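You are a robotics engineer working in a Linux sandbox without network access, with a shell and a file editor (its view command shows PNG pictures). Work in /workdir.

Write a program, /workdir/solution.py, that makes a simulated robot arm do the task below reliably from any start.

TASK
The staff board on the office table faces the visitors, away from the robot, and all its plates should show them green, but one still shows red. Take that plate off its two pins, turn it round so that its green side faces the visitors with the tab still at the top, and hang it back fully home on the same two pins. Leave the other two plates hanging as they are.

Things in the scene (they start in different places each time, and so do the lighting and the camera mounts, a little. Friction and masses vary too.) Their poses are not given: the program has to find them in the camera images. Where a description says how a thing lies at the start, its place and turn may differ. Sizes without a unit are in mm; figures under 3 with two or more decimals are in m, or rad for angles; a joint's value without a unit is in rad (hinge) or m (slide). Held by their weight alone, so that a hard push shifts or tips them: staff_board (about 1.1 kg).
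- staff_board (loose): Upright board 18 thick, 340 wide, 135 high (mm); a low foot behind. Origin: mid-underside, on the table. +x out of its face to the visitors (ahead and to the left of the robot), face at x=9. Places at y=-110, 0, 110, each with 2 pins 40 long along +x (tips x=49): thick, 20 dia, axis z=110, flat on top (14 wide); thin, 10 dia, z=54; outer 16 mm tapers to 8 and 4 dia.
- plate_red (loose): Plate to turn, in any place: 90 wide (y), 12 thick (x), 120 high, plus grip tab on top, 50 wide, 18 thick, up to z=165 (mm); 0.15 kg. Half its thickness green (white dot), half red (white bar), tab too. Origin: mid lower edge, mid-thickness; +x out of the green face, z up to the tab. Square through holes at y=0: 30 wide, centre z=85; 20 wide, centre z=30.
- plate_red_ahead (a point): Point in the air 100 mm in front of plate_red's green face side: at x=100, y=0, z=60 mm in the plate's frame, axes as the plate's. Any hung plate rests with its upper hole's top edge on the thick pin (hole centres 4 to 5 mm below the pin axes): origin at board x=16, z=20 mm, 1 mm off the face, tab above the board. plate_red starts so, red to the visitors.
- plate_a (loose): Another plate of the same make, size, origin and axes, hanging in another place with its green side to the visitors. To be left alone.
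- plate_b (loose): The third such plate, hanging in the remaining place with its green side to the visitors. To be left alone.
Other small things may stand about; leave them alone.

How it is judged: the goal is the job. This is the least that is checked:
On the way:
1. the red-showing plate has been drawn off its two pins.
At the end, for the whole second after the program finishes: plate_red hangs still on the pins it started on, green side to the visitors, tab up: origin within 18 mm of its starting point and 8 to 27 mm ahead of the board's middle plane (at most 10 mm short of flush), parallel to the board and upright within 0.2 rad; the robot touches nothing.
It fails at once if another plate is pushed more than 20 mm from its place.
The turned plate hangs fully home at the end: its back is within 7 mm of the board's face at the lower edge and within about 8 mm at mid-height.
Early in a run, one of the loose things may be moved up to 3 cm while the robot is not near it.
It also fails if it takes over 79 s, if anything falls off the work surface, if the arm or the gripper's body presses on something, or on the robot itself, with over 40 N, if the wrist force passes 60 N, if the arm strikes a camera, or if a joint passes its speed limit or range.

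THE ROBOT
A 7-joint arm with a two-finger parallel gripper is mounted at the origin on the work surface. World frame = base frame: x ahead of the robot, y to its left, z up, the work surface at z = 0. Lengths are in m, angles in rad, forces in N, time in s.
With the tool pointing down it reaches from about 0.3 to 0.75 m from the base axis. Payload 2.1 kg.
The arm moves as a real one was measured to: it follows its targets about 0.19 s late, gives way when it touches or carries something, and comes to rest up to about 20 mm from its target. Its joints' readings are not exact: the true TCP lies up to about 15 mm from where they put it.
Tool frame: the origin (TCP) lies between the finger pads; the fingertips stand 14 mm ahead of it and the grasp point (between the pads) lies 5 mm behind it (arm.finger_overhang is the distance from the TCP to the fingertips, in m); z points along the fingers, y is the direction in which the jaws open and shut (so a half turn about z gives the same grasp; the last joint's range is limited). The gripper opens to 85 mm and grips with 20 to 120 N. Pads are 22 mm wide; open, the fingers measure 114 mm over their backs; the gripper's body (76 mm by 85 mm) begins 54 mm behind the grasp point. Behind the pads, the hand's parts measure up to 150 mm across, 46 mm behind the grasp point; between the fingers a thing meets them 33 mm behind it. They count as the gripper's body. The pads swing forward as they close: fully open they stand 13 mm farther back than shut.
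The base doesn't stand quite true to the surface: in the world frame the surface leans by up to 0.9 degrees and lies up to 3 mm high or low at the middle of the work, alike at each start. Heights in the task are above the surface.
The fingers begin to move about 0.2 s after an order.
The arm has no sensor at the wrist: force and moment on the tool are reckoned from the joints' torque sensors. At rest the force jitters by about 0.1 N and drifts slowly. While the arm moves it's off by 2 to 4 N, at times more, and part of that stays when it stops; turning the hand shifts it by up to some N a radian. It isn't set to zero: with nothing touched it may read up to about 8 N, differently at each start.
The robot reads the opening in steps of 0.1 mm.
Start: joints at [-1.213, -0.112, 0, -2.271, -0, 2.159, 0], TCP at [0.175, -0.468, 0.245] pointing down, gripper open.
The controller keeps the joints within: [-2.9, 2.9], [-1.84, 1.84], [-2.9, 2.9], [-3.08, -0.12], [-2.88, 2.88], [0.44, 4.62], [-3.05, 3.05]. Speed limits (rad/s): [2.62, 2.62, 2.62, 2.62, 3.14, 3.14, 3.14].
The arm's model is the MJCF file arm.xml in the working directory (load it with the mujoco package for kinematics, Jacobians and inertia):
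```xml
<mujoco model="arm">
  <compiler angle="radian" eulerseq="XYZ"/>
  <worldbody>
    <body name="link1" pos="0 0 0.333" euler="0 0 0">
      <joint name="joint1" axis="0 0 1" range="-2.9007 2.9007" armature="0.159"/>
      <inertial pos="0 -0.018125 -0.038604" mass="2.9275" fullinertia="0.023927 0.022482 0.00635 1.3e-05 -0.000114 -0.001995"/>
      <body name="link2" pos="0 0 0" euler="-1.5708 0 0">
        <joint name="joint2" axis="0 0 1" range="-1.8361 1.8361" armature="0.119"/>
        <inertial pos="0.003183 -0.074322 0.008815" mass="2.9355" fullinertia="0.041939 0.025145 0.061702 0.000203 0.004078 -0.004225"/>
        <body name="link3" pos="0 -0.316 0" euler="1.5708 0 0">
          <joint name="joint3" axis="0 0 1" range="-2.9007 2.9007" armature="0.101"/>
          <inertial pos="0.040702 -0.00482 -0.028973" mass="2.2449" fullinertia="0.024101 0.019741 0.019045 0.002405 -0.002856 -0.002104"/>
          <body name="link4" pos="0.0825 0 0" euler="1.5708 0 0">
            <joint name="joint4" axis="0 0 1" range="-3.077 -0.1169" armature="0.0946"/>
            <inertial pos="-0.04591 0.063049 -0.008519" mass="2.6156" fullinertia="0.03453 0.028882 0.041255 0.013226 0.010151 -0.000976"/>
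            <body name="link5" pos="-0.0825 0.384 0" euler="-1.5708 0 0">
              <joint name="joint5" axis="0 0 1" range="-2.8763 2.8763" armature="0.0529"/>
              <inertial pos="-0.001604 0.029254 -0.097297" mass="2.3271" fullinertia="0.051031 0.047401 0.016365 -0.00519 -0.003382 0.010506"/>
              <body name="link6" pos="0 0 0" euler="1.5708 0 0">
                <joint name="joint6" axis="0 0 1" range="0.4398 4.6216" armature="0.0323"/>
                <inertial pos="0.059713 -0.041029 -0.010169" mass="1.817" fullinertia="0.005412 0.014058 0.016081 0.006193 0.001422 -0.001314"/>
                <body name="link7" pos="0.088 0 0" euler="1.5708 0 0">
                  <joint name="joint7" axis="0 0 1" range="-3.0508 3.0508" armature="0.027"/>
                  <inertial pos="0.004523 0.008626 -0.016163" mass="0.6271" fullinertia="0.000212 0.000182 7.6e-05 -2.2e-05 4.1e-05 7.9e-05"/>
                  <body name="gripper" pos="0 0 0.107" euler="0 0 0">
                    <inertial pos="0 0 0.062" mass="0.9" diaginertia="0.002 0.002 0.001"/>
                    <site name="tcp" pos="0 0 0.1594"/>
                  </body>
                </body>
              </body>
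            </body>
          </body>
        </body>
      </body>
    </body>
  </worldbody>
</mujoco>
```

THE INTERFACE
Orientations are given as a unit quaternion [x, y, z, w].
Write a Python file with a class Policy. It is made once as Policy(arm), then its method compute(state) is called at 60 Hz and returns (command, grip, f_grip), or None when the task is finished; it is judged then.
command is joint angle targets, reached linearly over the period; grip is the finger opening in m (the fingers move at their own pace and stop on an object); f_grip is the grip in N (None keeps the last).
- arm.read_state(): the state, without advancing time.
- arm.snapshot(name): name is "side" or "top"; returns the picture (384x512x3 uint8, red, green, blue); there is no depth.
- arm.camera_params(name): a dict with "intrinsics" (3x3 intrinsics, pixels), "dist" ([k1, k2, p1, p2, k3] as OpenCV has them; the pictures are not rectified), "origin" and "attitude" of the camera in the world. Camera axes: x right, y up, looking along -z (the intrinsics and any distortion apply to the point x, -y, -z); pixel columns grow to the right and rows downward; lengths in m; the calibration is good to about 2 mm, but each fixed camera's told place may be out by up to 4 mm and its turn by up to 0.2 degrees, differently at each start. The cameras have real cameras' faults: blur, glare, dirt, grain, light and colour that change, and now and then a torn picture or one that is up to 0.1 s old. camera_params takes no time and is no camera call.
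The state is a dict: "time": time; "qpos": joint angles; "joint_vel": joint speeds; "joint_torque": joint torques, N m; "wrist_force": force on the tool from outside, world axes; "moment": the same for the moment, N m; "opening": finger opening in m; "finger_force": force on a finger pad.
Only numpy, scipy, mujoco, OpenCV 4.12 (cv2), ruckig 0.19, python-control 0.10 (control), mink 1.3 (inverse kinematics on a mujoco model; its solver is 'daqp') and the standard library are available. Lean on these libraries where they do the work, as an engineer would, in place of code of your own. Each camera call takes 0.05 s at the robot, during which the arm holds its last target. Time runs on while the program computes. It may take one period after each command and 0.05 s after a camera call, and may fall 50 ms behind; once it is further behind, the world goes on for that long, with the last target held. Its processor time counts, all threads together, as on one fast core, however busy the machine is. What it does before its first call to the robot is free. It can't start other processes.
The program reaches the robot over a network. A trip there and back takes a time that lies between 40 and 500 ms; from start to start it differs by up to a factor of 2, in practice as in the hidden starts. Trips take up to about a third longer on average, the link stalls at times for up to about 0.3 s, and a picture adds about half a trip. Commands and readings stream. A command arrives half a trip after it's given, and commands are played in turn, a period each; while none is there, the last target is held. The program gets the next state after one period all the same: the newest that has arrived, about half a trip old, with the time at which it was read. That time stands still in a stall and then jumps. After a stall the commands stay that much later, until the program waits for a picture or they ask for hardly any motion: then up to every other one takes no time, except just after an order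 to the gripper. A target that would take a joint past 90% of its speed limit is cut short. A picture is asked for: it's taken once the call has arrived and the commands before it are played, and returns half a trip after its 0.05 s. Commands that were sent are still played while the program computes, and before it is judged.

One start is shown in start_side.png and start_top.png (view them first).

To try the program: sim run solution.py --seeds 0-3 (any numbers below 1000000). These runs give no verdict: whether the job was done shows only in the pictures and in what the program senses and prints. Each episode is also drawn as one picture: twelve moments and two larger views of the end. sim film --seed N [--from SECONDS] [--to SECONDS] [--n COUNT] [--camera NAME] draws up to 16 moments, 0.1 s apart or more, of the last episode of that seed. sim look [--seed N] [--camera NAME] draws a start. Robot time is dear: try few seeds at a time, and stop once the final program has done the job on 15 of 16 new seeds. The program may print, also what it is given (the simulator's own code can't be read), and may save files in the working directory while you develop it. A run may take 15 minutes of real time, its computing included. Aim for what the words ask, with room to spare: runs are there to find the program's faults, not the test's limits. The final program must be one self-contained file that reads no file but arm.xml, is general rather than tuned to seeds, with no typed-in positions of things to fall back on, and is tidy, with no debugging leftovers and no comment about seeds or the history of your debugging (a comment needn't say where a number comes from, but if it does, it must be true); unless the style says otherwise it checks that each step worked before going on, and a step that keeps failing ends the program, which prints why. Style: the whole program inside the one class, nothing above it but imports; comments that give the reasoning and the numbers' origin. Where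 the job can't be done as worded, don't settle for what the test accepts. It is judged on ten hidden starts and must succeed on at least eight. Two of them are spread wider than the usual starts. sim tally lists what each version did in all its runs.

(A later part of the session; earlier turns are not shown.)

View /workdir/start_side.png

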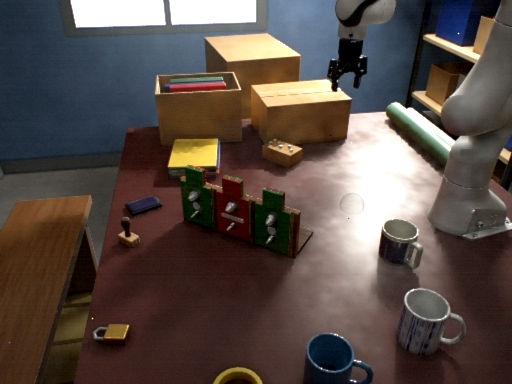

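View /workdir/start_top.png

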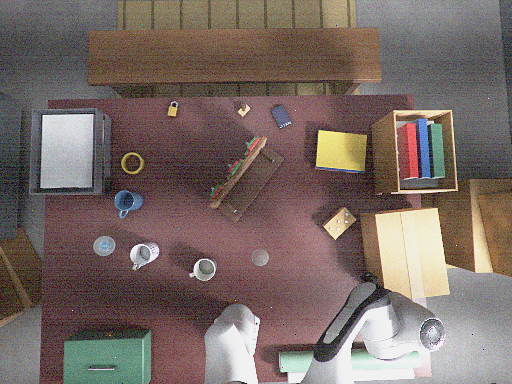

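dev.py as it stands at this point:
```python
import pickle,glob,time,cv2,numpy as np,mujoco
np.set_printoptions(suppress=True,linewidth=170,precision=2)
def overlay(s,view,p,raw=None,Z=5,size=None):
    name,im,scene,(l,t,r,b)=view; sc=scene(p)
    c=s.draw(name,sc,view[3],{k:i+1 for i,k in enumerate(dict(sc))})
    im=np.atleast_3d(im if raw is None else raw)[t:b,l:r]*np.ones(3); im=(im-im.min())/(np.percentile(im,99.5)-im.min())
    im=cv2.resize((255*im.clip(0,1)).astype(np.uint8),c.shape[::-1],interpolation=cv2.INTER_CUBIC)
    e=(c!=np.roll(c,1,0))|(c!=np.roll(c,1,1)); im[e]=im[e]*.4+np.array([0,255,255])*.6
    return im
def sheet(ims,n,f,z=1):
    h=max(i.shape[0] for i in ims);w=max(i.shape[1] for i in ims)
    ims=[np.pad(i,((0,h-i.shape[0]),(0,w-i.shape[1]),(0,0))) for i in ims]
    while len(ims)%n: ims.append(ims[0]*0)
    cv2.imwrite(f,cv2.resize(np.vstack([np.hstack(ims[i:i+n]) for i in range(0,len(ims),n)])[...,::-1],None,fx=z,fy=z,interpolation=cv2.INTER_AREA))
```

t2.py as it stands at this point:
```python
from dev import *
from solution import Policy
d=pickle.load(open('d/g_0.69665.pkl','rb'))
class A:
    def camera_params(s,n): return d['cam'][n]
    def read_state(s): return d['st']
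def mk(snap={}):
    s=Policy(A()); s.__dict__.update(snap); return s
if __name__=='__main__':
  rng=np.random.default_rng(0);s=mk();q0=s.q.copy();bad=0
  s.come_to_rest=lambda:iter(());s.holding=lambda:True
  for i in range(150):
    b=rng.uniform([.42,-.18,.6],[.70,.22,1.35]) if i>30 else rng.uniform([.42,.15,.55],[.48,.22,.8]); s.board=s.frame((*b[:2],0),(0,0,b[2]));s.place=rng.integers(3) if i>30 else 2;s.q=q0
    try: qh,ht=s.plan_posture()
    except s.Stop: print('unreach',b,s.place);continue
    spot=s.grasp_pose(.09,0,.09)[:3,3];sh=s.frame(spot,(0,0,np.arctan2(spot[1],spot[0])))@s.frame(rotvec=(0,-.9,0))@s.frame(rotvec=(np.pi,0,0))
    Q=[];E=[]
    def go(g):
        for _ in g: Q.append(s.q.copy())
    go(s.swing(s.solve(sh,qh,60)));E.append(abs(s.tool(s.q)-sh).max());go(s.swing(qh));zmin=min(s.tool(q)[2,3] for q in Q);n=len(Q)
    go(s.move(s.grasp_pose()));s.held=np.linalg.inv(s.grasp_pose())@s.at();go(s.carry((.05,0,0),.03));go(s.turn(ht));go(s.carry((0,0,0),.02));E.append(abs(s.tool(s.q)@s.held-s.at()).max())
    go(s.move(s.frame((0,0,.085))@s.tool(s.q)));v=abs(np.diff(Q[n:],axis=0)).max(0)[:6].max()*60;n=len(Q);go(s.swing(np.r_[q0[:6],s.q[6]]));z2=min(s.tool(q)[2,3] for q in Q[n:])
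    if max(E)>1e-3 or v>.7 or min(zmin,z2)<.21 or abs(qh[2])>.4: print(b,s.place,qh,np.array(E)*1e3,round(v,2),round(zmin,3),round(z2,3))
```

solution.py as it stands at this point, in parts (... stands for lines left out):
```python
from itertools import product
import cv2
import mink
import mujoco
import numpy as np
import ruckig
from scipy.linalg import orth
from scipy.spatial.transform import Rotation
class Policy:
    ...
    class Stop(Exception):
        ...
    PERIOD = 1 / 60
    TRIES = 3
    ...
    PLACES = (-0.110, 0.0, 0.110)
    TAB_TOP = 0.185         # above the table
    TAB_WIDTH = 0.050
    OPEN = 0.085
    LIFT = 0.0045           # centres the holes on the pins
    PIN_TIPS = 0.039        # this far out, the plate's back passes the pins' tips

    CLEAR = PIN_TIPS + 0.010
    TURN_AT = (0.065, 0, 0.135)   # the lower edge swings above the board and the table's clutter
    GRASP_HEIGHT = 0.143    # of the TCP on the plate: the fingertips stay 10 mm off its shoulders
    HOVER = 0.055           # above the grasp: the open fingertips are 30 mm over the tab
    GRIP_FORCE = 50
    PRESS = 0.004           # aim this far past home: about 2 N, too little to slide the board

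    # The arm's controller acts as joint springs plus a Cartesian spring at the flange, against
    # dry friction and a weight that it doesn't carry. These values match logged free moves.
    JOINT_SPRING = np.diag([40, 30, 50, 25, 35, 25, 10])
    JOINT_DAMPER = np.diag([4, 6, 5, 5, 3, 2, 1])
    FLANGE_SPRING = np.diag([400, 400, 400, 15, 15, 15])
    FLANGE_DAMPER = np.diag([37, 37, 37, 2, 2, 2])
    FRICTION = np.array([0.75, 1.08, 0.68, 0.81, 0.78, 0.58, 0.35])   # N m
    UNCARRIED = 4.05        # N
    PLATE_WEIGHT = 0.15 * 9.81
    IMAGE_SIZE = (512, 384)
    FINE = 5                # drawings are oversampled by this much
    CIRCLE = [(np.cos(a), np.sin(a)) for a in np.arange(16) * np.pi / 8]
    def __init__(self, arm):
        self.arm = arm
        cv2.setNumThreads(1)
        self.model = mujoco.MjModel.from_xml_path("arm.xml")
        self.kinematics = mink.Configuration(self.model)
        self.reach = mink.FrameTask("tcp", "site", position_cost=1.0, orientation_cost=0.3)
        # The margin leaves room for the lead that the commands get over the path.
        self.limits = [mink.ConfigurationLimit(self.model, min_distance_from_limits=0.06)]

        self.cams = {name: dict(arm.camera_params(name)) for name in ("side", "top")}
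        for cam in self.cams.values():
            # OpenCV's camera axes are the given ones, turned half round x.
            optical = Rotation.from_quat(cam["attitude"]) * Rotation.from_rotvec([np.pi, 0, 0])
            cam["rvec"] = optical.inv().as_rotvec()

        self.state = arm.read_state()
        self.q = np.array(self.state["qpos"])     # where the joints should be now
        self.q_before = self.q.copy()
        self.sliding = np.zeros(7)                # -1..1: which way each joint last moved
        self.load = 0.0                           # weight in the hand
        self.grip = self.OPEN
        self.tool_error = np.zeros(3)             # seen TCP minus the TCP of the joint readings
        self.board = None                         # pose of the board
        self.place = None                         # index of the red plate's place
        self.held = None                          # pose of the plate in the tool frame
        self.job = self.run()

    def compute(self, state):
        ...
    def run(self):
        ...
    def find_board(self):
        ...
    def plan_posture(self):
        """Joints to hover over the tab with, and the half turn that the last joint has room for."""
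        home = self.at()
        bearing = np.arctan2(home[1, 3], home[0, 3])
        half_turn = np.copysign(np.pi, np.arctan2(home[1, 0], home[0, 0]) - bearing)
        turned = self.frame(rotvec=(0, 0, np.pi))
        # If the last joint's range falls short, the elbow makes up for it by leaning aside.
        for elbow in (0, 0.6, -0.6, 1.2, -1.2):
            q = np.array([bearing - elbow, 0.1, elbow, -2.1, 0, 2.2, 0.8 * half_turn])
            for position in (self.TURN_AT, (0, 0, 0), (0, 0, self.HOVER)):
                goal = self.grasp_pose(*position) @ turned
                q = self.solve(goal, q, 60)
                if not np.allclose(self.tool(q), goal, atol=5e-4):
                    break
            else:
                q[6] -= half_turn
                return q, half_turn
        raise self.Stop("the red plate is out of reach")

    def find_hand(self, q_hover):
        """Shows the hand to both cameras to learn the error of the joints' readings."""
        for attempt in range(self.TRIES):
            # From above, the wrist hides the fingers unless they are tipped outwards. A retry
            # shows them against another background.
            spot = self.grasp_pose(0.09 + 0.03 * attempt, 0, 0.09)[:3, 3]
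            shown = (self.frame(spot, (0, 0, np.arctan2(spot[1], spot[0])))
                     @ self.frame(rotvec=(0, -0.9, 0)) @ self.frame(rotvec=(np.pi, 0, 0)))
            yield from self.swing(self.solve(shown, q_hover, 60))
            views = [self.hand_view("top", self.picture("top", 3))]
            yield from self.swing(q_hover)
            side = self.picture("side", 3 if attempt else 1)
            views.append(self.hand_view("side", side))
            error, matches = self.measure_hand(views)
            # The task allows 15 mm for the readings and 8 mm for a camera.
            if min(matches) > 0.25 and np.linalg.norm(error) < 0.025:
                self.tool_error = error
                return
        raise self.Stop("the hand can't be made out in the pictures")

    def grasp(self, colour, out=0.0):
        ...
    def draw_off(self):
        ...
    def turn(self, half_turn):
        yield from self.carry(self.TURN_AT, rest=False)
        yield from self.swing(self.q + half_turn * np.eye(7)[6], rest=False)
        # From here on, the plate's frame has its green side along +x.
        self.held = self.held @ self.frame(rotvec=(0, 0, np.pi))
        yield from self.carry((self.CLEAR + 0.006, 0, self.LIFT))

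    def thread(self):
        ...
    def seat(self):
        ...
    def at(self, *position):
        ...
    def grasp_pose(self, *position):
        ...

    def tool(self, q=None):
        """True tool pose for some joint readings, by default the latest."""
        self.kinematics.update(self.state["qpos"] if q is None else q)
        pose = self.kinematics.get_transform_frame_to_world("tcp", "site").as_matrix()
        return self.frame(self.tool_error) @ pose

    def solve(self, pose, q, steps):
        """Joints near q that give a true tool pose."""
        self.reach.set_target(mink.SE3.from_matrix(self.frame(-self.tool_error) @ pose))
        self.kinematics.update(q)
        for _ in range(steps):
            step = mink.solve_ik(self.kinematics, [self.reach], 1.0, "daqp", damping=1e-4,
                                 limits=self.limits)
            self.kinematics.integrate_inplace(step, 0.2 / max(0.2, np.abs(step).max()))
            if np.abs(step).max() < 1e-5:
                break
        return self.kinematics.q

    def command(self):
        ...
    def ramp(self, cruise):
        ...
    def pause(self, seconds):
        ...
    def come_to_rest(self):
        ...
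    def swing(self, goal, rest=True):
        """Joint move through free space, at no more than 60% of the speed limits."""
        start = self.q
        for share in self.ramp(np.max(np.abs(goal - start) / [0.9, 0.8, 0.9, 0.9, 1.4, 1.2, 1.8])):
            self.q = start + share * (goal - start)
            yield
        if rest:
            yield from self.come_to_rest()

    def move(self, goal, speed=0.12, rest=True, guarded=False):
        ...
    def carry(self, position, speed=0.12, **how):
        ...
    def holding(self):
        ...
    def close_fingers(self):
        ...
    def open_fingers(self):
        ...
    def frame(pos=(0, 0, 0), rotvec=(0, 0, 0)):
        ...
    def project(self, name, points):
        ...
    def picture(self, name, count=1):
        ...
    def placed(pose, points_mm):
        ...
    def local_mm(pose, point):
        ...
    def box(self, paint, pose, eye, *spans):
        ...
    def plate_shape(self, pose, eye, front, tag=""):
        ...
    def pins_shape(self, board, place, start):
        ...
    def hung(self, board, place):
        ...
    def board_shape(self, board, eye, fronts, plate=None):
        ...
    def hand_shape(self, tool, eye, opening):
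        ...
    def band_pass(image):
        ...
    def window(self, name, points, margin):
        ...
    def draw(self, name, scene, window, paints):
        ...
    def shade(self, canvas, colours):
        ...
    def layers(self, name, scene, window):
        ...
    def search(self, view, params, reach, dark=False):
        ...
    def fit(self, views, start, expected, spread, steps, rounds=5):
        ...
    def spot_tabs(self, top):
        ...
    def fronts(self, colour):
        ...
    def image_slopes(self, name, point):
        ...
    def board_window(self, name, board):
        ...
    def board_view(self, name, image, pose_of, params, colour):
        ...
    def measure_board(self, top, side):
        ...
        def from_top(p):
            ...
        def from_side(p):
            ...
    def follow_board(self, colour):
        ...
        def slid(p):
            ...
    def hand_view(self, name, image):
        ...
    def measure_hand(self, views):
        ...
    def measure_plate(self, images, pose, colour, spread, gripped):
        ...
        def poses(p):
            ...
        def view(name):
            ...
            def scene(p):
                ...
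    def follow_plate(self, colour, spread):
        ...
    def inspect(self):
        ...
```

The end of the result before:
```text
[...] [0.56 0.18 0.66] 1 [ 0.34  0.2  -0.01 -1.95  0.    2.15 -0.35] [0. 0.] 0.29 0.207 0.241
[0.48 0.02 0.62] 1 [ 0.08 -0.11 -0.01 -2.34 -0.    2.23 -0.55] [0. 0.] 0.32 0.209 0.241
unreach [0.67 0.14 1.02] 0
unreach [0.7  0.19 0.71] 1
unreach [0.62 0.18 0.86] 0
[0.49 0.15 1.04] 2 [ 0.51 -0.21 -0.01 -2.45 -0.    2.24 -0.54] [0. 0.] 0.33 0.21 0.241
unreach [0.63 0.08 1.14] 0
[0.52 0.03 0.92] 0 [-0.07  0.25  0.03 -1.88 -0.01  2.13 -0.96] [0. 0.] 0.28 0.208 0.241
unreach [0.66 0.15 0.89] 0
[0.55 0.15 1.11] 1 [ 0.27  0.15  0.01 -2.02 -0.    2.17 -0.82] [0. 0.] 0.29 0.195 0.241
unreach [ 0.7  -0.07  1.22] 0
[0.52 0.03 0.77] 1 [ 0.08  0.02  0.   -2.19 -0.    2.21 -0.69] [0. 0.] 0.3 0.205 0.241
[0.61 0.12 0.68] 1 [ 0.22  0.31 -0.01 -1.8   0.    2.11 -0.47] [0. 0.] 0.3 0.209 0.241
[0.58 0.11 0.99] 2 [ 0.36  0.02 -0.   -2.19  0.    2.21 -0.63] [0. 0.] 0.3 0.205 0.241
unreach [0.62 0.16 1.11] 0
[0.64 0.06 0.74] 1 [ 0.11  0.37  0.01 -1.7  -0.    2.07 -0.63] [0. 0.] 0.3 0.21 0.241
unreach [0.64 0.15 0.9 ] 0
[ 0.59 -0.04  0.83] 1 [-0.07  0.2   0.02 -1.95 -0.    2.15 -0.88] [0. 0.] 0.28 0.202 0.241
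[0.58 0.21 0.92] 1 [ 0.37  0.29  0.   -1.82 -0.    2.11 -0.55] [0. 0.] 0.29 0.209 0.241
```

```bash
cd /workdir; cat > ed.py <<'E'
class Ed:
    def __enter__(s): s.t=open('solution.py').read(); return s
    def r(s,a,b): assert s.t.count(a)==1,(s.t.count(a),a); s.t=s.t.replace(a,b)
    def blk(s,a,b,n): i=s.t.index(a); j=s.t.index(b,i); s.t=s.t[:i]+n+s.t[j:]
    def __exit__(s,e,*a):
        if not e: open('solution.py','w').write(s.t)
E
python - <<'E'
from ed import Ed
with Ed() as e:
    e.r("    TURN_AT = (0.065, 0, 0.135)   # the lower edge swings above the board and the table's clutter\n","")
    e.r("min_distance_from_limits=0.06","min_distance_from_limits=0.05")
    e.blk("        # If the last joint's range","    def find_hand",'''        # If the last joint's range falls short, the elbow makes up for it by leaning aside.
        for elbow in (0, 0.6, -0.6, 1.2, -1.2):
            q = np.array([bearing - elbow, 0.1, elbow, -2.1, 0, 2.2, 0.8 * half_turn])
            q = self.solve(turned, q, limits=self.limits)
            if np.allclose(self.tool(q), turned, atol=1e-3):
                q[6] -= half_turn
                return self.solve(self.grasp_pose(0, 0, self.HOVER), q), half_turn
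        raise self.Stop("the red plate is out of reach")

''')
    e.r("        turned = self.frame(rotvec=(0, 0, np.pi))\n","        turned = self.grasp_pose() @ self.frame(rotvec=(0, 0, np.pi))\n")
    e.r("self.solve(shown, q_hover, 60)","self.solve(shown, q_hover, limits=self.limits)")
    e.r("def solve(self, pose, q, steps):","def solve(self, pose, q, steps=60, limits=()):")
    e.r("                                 limits=self.limits)","                                 limits=limits)")
    e.r("        yield from self.carry(self.TURN_AT, rest=False)\n",'''        """Turns the plate with its lower edge above the board and the things on the table."""
        # The arm reaches less far up there, so a distant plate comes nearer along the board.
        along = next((y for y in (0, 0.05, 0.10) if np.hypot(*self.at(0.07, y)[:2, 3]) < 0.72), 0.15)
        yield from self.carry((0.07, along, 0.135), rest=False)
''')
    e.r('''        start = self.q
        for share''','''        start = self.q
        here, there = self.tool(start)[:3, 3], self.tool(goal)[:3, 3]
        arch = min(0.05, 0.15 * np.linalg.norm(there - here))
        for share''')
    e.r('''            self.q = start + share * (goal - start)
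''','''            # A straight line in the joints can dip; bend it so that the hand arches instead.
            q, jac = start + share * (goal - start), np.zeros((3, 7))
            height = here[2] + share * (there[2] - here[2]) + arch * np.sin(np.pi * share)
            rise = height - self.tool(q)[2, 3]
            mujoco.mj_jacSite(self.model, self.kinematics.data, jac, None, self.model.site("tcp").id)
            self.q = q + rise * jac[2] / (jac[2] @ jac[2])
''')
E
sed -i 's/s.solve(sh,qh,60)/s.solve(sh,qh,limits=s.limits)/; s/print(b,s.place,qh/print(b,round(np.hypot(*s.at()[:2,3]),3),qh/; s/ or abs(qh\[2\])>.4//; s/.unreach.,b,s.place/"unreach",np.hypot(*s.at()[:2,3])/' t2.py; python t2.py; cat solution.py wrap.py > devsol.py; sim run devsol.py --seeds 0-1
```

```text
[0.46 0.17 0.56] 0.494 [-1.32  0.27  1.93 -2.32 -0.31  2.2   0.25] [0. 0.] 1.43 0.218 0.241
[0.46 0.2  0.69] 0.497 [ 2.51  0.27 -1.91 -2.31  0.31  2.2  -0.28] [0. 0.] 0.8 0.218 0.241
[0.43 0.21 0.69] 0.483 [-1.26  0.32  1.99 -2.35 -0.36  2.19  0.27] [0. 0.] 2.57 0.218 0.241
[0.46 0.18 0.58] 0.499 [-1.28  0.26  1.9  -2.3  -0.3   2.2   0.23] [0. 0.] 1.55 0.218 0.241
[0.46 0.19 0.63] 0.501 [ 2.45  0.25 -1.88 -2.3   0.3   2.2  -0.24] [0. 0.] 1.2 0.218 0.241
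[0.44 0.19 0.63] 0.485 [-1.3   0.31  1.98 -2.35 -0.35  2.19  0.27] [0. 0.] 2.36 0.218 0.241
[0.43 0.21 0.56] 0.499 [-0.57 -0.23  1.22 -2.3   0.27  2.2  -0.09] [0. 0.] 0.89 0.218 0.241
[0.47 0.17 0.56] 0.5 [-1.3   0.25  1.89 -2.3  -0.29  2.2   0.22] [0. 0.] 2.29 0.218 0.241
[0.43 0.22 0.64] 0.492 [-1.22  0.28  1.94 -2.32 -0.32  2.19  0.29] [0. 0.] 1.79 0.218 0.241
[0.45 0.22 0.67] 0.5 [-1.19  0.25  1.9  -2.3  -0.29  2.2   0.22] [0. 0.] 2.43 0.218 0.241
unreach 0.8155134098010793
unreach 0.8111910328983617
[ 0.66 -0.15  0.86] 0.779 [-0.3   0.9   0.05 -0.83 -0.04  1.73 -1.12] [0. 0.] 3.76 0.218 0.241
[ 0.66 -0.12  0.9 ] 0.774 [-0.26  0.86  0.05 -0.9  -0.04  1.76 -1.12] [0. 0.] 0.81 0.218 0.241
[ 0.65 -0.18  0.87] 0.783 [-0.33  0.94  0.05 -0.77 -0.04  1.71 -1.16] [0. 0.] 10.68 0.218 0.241
[0.66 0.17 0.98] 0.772 [ 0.15  0.85  0.02 -0.92 -0.01  1.77 -0.82] [0. 0.] 12.0 0.218 0.241
[0.67 0.14 1.1 ] 0.779 [ 0.13  0.9   0.03 -0.83 -0.03  1.73 -0.95] [0. 0.] 12.0 0.218 0.241
unreach 0.804263574636729
[0.69 0.16 0.92] 0.799 [ 0.13  1.04  0.   -0.59 -0.    1.64 -0.79] [0. 0.] 12.0 0.217 0.241
[0.68 0.01 1.25] 0.785 [-0.04  0.96  0.06 -0.72 -0.05  1.68 -1.25] [0. 0.] 3.6 0.218 0.241
[0.67 0.14 1.02] 0.775 [ 0.11  0.87  0.03 -0.89 -0.02  1.76 -0.89] [0. 0.] 12.0 0.218 0.241
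unreach 0.8120385610708586
seed 0: ran (43.6 s, 2.17 s of it while the program computed)
  peaks (forces smoothed over 0.04 s; joint_speed as a share of its limit): {'wrist_N': 3.55, 'joint_speed': 0.57}
  printed:
    1.4 board 0 [461.2 -68.6   0.    9.1   3.8 853.6] [-2.9  1.  -0.4] [85.9 80. ]
    5.4 rest err [ 0.3 -0.1 -3.6] [ 2.6 10.1 -1. ] F [-3.   2.3 -9.6] op 85.0
    9.8 rest err [-0.8 -0.6  0. ] [0.4 4.6 1.7] F [-12.    0.   -5.1] op 85.0
    10.1 hand [ 0.1  5.7 -7.7] [37.9 62.1]
    10.6 follow [ 0.  -0.1  0.  -0.   0.  -0.2]
    13.1 rest err [-0.7 -0.5 -1.5] [2.4 4.5 1.4] F [-10.8   0.4  -4. ] op 85.0
    15.3 plate [ 0.6  1.   0.   4.3 -0.2  1.3] innov [ 0.1  0.7  0.   4.3 -0.2 -0.1] board [-0.4 -0.3 -1.4] 77.14695502676773 cpu 0.16
    16.8 rest err [-0.  -0.3 -0.7] [2.1 2.2 1.3] F [-11.7   1.3  -7.1] op 49.5
    19.5 rest err [ 0.2  0.1 -0.8] [1.8 2.4 1.6] F [-11.8   0.1  -6.9] op 49.5
    26.1 rest err [-0.8 -0.1 -4. ] [4.2 5.4 0.2] F [ 2.9 -7.7 -4.9] op 49.5
    26.5 plate [55.   9.1  0.3 48.7  1.  -5.2] innov [ 1.5  9.  -0.2 44.5 -4.2 -2.3] board [-0.3 -0.4  1.6] 73.37296878750864 cpu 0.36
    28.4 rest err [-0.9  0.3 -1.2] [ 4.7  4.1 -0.3] F [ 3.7 -7.3 -6.6] op 49.5
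    29.0 plate [42.6  1.8  3.2  7.7  1.2 -2.1] innov [ 0.   1.2 -0.1  3.1 -2.8 -0.8] board [-0.2 -0.4  2.5] 77.2131429833476 cpu 0.35
    31.2 rest err [-0.6  0.2 -1.2] [ 4.9  3.8 -0.7] F [ 3.8 -8.3 -5.8] op 49.5
    33.4 rest err [-0.9  0.1 -1.1] [ 4.3  4.8 -0.1] F [ 3.4 -7.2 -5.4] op 49.5
    33.8 plate [7.  0.  3.3 2.8 2.6 2.1] innov [ 0.1 -0.3 -0.1 -1.5 -2.2 -0. ] board [-0.2 -0.2  0.3] 75.30163392228727 cpu 0.16
    36.8 rest err [0.2 0.5 0.1] [3.5 1.5 0.7] F [ 3.1 -7.9 -3.5] op 49.5
    41.2 rest err [-3.7  3.2  0.5] [ 1.8 -0.8  2.8] F [ -4.1 -10.9  -4.8] op 85.0
    41.9 plate [-0.6  0.1 -0.6  4.6  1.8  1.8] innov [-0.5  0.1 -0.6  4.6  1.8  2. ] board [-0.2 -0.2  0.5] 81.64545013169851 cpu 0.21
    Done: the plate hangs green side out, 0.4 mm off the board.
    KEY 0.69665
seed 1: ran (61.04 s, 3.71 s of it while the program computed)
  peaks (forces smoothed over 0.04 s; joint_speed as a share of its limit): {'wrist_N': 4.07, 'joint_speed': 0.58}
  printed:
    1.1 board 1 [ 461.1  132.     0.    15.7  -10.1 1228.9] [ 4.1 -3.8  2.9] [76.8 77.2]
    6.1 rest err [-0.8  1.2 -6.1] [ 5.7 13.6  0.2] F [2.1 5.7 1.8] op 85.0
    9.4 rest err [-0.7 -1.6 -0.9] [2.8 4.3 2. ] F [ 6.3  5.1 -0.9] op 85.0
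    9.7 hand [ -9.8   1.3 -12.8] [43.  63.6]
    10.2 follow [ 0.  -0.   0.  -0.  -0.  -0.7]
    12.7 rest err [-1.  -1.  -1.7] [ 2.7  5.1 -0.2] F [6.  5.6 0.8] op 85.0
    14.8 plate [-0.2  1.3  0.   6.7  2.5 -0.9] innov [-0.3  1.3  0.   6.7  2.6 -0.4] board [-0.1 -0.1  0.6] 74.19912478540934 cpu 0.25
    16.4 rest err [-0.6 -0.8  0.4] [1.3 2.  0.8] F [ 4.9  6.4 -3. ] op 49.3
    19.1 rest err [-0.1 -0.7 -0.4] [1.4 2.3 1. ] F [ 4.6  4.2 -2.6] op 49.3
    25.5 rest err [-1.  -0.7 -3.5] [ 3.6  6.1 -0.1] F [-3.6  1.2 -1.8] op 49.3
    25.8 plate [56.2  3.2  1.6 23.8  1.1 -0.1] innov [ 2.8  3.7  0.6 20.2 -5.   0.6] board [ 0.1 -0.1  1. ] 61.99841697351006 cpu 0.38
    27.8 rest err [-1.4 -0.2 -0.1] [ 3.   3.9 -1. ] F [-3.8  2.  -3.3] op 49.3
    28.1 plate [44.5  2.2  4.4 13.1  3.3 -0.8] innov [ 1.9  2.2  0.  10.1 -0.6 -0. ] board [-0.2 -0.1  0.8] 64.4797832236196 cpu 0.36
    30.5 rest err [-1.2 -0.1 -0.1] [ 3.3  3.9 -1. ] F [-4.2  2.2 -2.8] op 49.3
    32.7 rest err [-1.2 -0.4  0.1] [ 2.3  4.1 -0.5] F [-4.2  2.4 -2.3] op 49.3
    33.0 plate [ 8.9  2.5  4.4 15.9  0.2 -0.4] innov [ 2.2  2.7 -0.1 13.6 -4.   0.9] board [-0.4 -0.1  1.6] 68.16678192134198 cpu 0.42
    36.4 rest err [-1.8 -0.4  1.1] [ 3.8  4.5 -0.3] F [-5.5  3.   1.3] op 49.3
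    41.4 rest err [-1.4  1.  -3.2] [ 6.5 -5.9  8.3] F [-2.   8.6 -0.4] op 85.0
    42.0 plate [ 4.4  1.2 -0.2  0.3  9.4  1. ] innov [ 4.9  1.2 -0.2  0.3  9.4  0.8] board [ 0.  -0.1  1.4] 77.716955863943 cpu 0.52
    45.4 rest err [-0.  -0.5 -2.8] [ 7.5  3.4 12.5] F [-4.4  1.7 -0.5] op 85.0
    45.7 follow [ 0.4  0.  -0.   0.  -0.   0.5]
    48.7 rest err [-1.2 -0.8 -1.8] [4.  5.3 1.4] F [-4.5  0.9  0.1] op 85.0
    50.8 plate [ 4.8  1.3 -0.5  4.3  2.   0.3] innov [-0.   1.1 -0.5  4.4  2.   0.1] board [-0.4 -0.1 -0.2] 72.59246968113835 cpu 0.26
    53.7 rest err [0.5 0.6 0.1] [ 3.2  2.  -1.3] F [-4.3  2.6  0.2] op 49.4
    58.6 rest err [-0.2  0.4 -3. ] [ 10.3  -4.9 -12.8] F [-1.5  9.4 -1.6] op 85.0
    59.2 plate [-1.4  0.7 -0.1  0.3  8.1 -2.9] innov [-1.3  0.7 -0.1  0.3  8.1 -1.8] board [-0.3 -0.1  1. ] 77.28195220624531 cpu 0.41
    Done: the plate hangs green side out, -0.4 mm off the board.
    KEY 0.69618
seed 0 drawn, picture: /workdir/pics/film_8_0.png
seed 1 drawn, picture: /workdir/pics/film_8_1.png
2 run
```

View /workdir/pics/film_8_0.png

```bash
cd /workdir; cat > t3.py <<'E'
import sys
from dev import *
from t2 import mk,Policy
from scipy.spatial.transform import Rotation
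np.set_printoptions(precision=1)
def rel(A,B):
    D=np.linalg.inv(A)@B; return np.r_[D[:3,3],Rotation.from_matrix(D[:3,:3]).as_rotvec()]*1e3
ims=[];hs=[]
for k in sys.argv[1:]:
    d=pickle.load(open('d/r_%s.pkl'%k,'rb'));V=[];print(k)
    for c in d['calls']:
        s=mk(c[1])
        if c[0]=='hand':
            V.append(s.hand_view(*c[2]))
            if len(V)==2:
                p,m=s.measure_hand(V);print(p*1e3,np.array(m)*100);hs+=[overlay(s,v,p) for v in V];V=[]
        if c[0]=='plate':
            def fit(views,*a,**k):
                r=Policy.fit(s,views,*a,**k);v=views[0];w=s.window('side',s.placed(c[2][1],[(0,-50,0),(0,50,0),(0,-50,220),(0,50,220)]),8)
                ims.append(overlay(s,(*v[:3],w),r[0]));return r
            s.fit=fit;r=s.measure_plate(*c[2],**c[3]);G=s.frame((0,0,.143))
            print(rel(s.hung(r[0],s.place)@G,r[1]@G),'in tool',rel(s.tool()@s.frame(rotvec=(np.pi,0,0))@s.frame(rotvec=(0,0,np.pi*(c[2][2]=='green'))),r[1]@G),r[2])
sheet(ims,5,'v.png');sheet(hs,4,'v2.png')
E
python t3.py 0.69665 0.69618
```

View /workdir/v.png

View /workdir/v2.png

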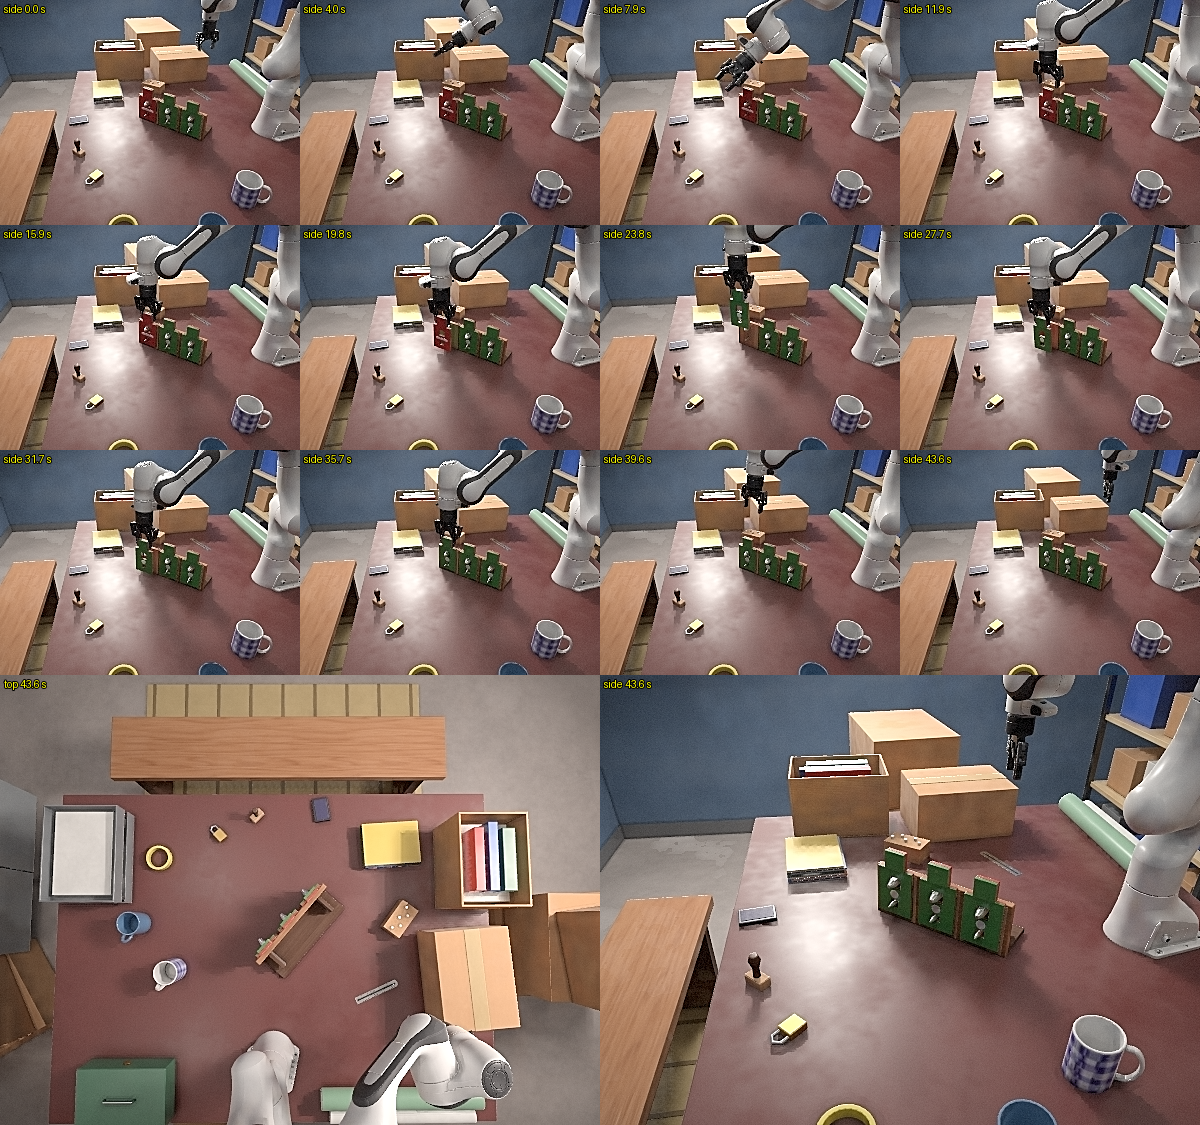

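```text
0.69665
[ 0.1  5.7 -7.7] [37.9 62.1]
[ 0.6  0.6  0.   4.3 -0.2  1.3] in tool [ 0.6  1.4  1.1  4.  -3.8 -1.2] 0.7714695502676773
[55.   5.1  0.3 48.7  1.  -5.2] in tool [ 0.5  3.9  0.8 40.5 -0.5 -3.5] 0.7337296878750866
[42.7  1.2  3.2  7.7  1.2 -2.1] in tool [ 0.3  4.8  0.8 43.5 -3.3 -4.4] 0.7721314298334759
[ 7.2 -0.2  3.3  2.8  2.6  2.1] in tool [ 0.2  4.6  0.7 42.  -5.5 -4.5] 0.7530163392228726
[-0.4 -0.2 -0.6  4.6  1.8  1.8] in tool [342.2 375.4 -74.2  -0.5   8.3 980.8] 0.8164545013169852
0.69618
[ -9.8   1.3 -12.8] [43.  63.6]
[-0.   0.8  0.   6.7  2.5 -0.9] in tool [ 0.3  2.4  1.2  7.  -0.4 -0.2] 0.7419912478540932
[56.3  1.2  1.6 23.8  1.1 -0.1] in tool [ 2.1 -0.4  1.7 13.2 -4.7  0.4] 0.6199841697351005
[44.8  1.1  4.4 13.1  3.3 -0.8] in tool [ 3.9  0.9  1.8 23.4 -5.3  0.4] 0.6447978322361961
[ 8.9  1.1  4.4 15.9  0.2 -0.4] in tool [ 5.8  2.5  1.7 37.  -9.3  1.3] 0.6816678192134198
[ 5.2  1.2 -0.2  0.3  9.4  1. ] in tool [ 133.3  672.5  -69.7  -10.2    0.9 1495.5] 0.7771695586394299
[ 5.   0.9 -0.5  4.3  2.   0.3] in tool [ 0.9  2.1  0.8  2.7 -1.4 -1.3] 0.7259246968113836
[-0.8  0.7 -0.1  0.3  8.1 -2.9] in tool [ 132.   665.7  -69.   -11.7   -3.8 1492.9] 0.7728195220624531
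```

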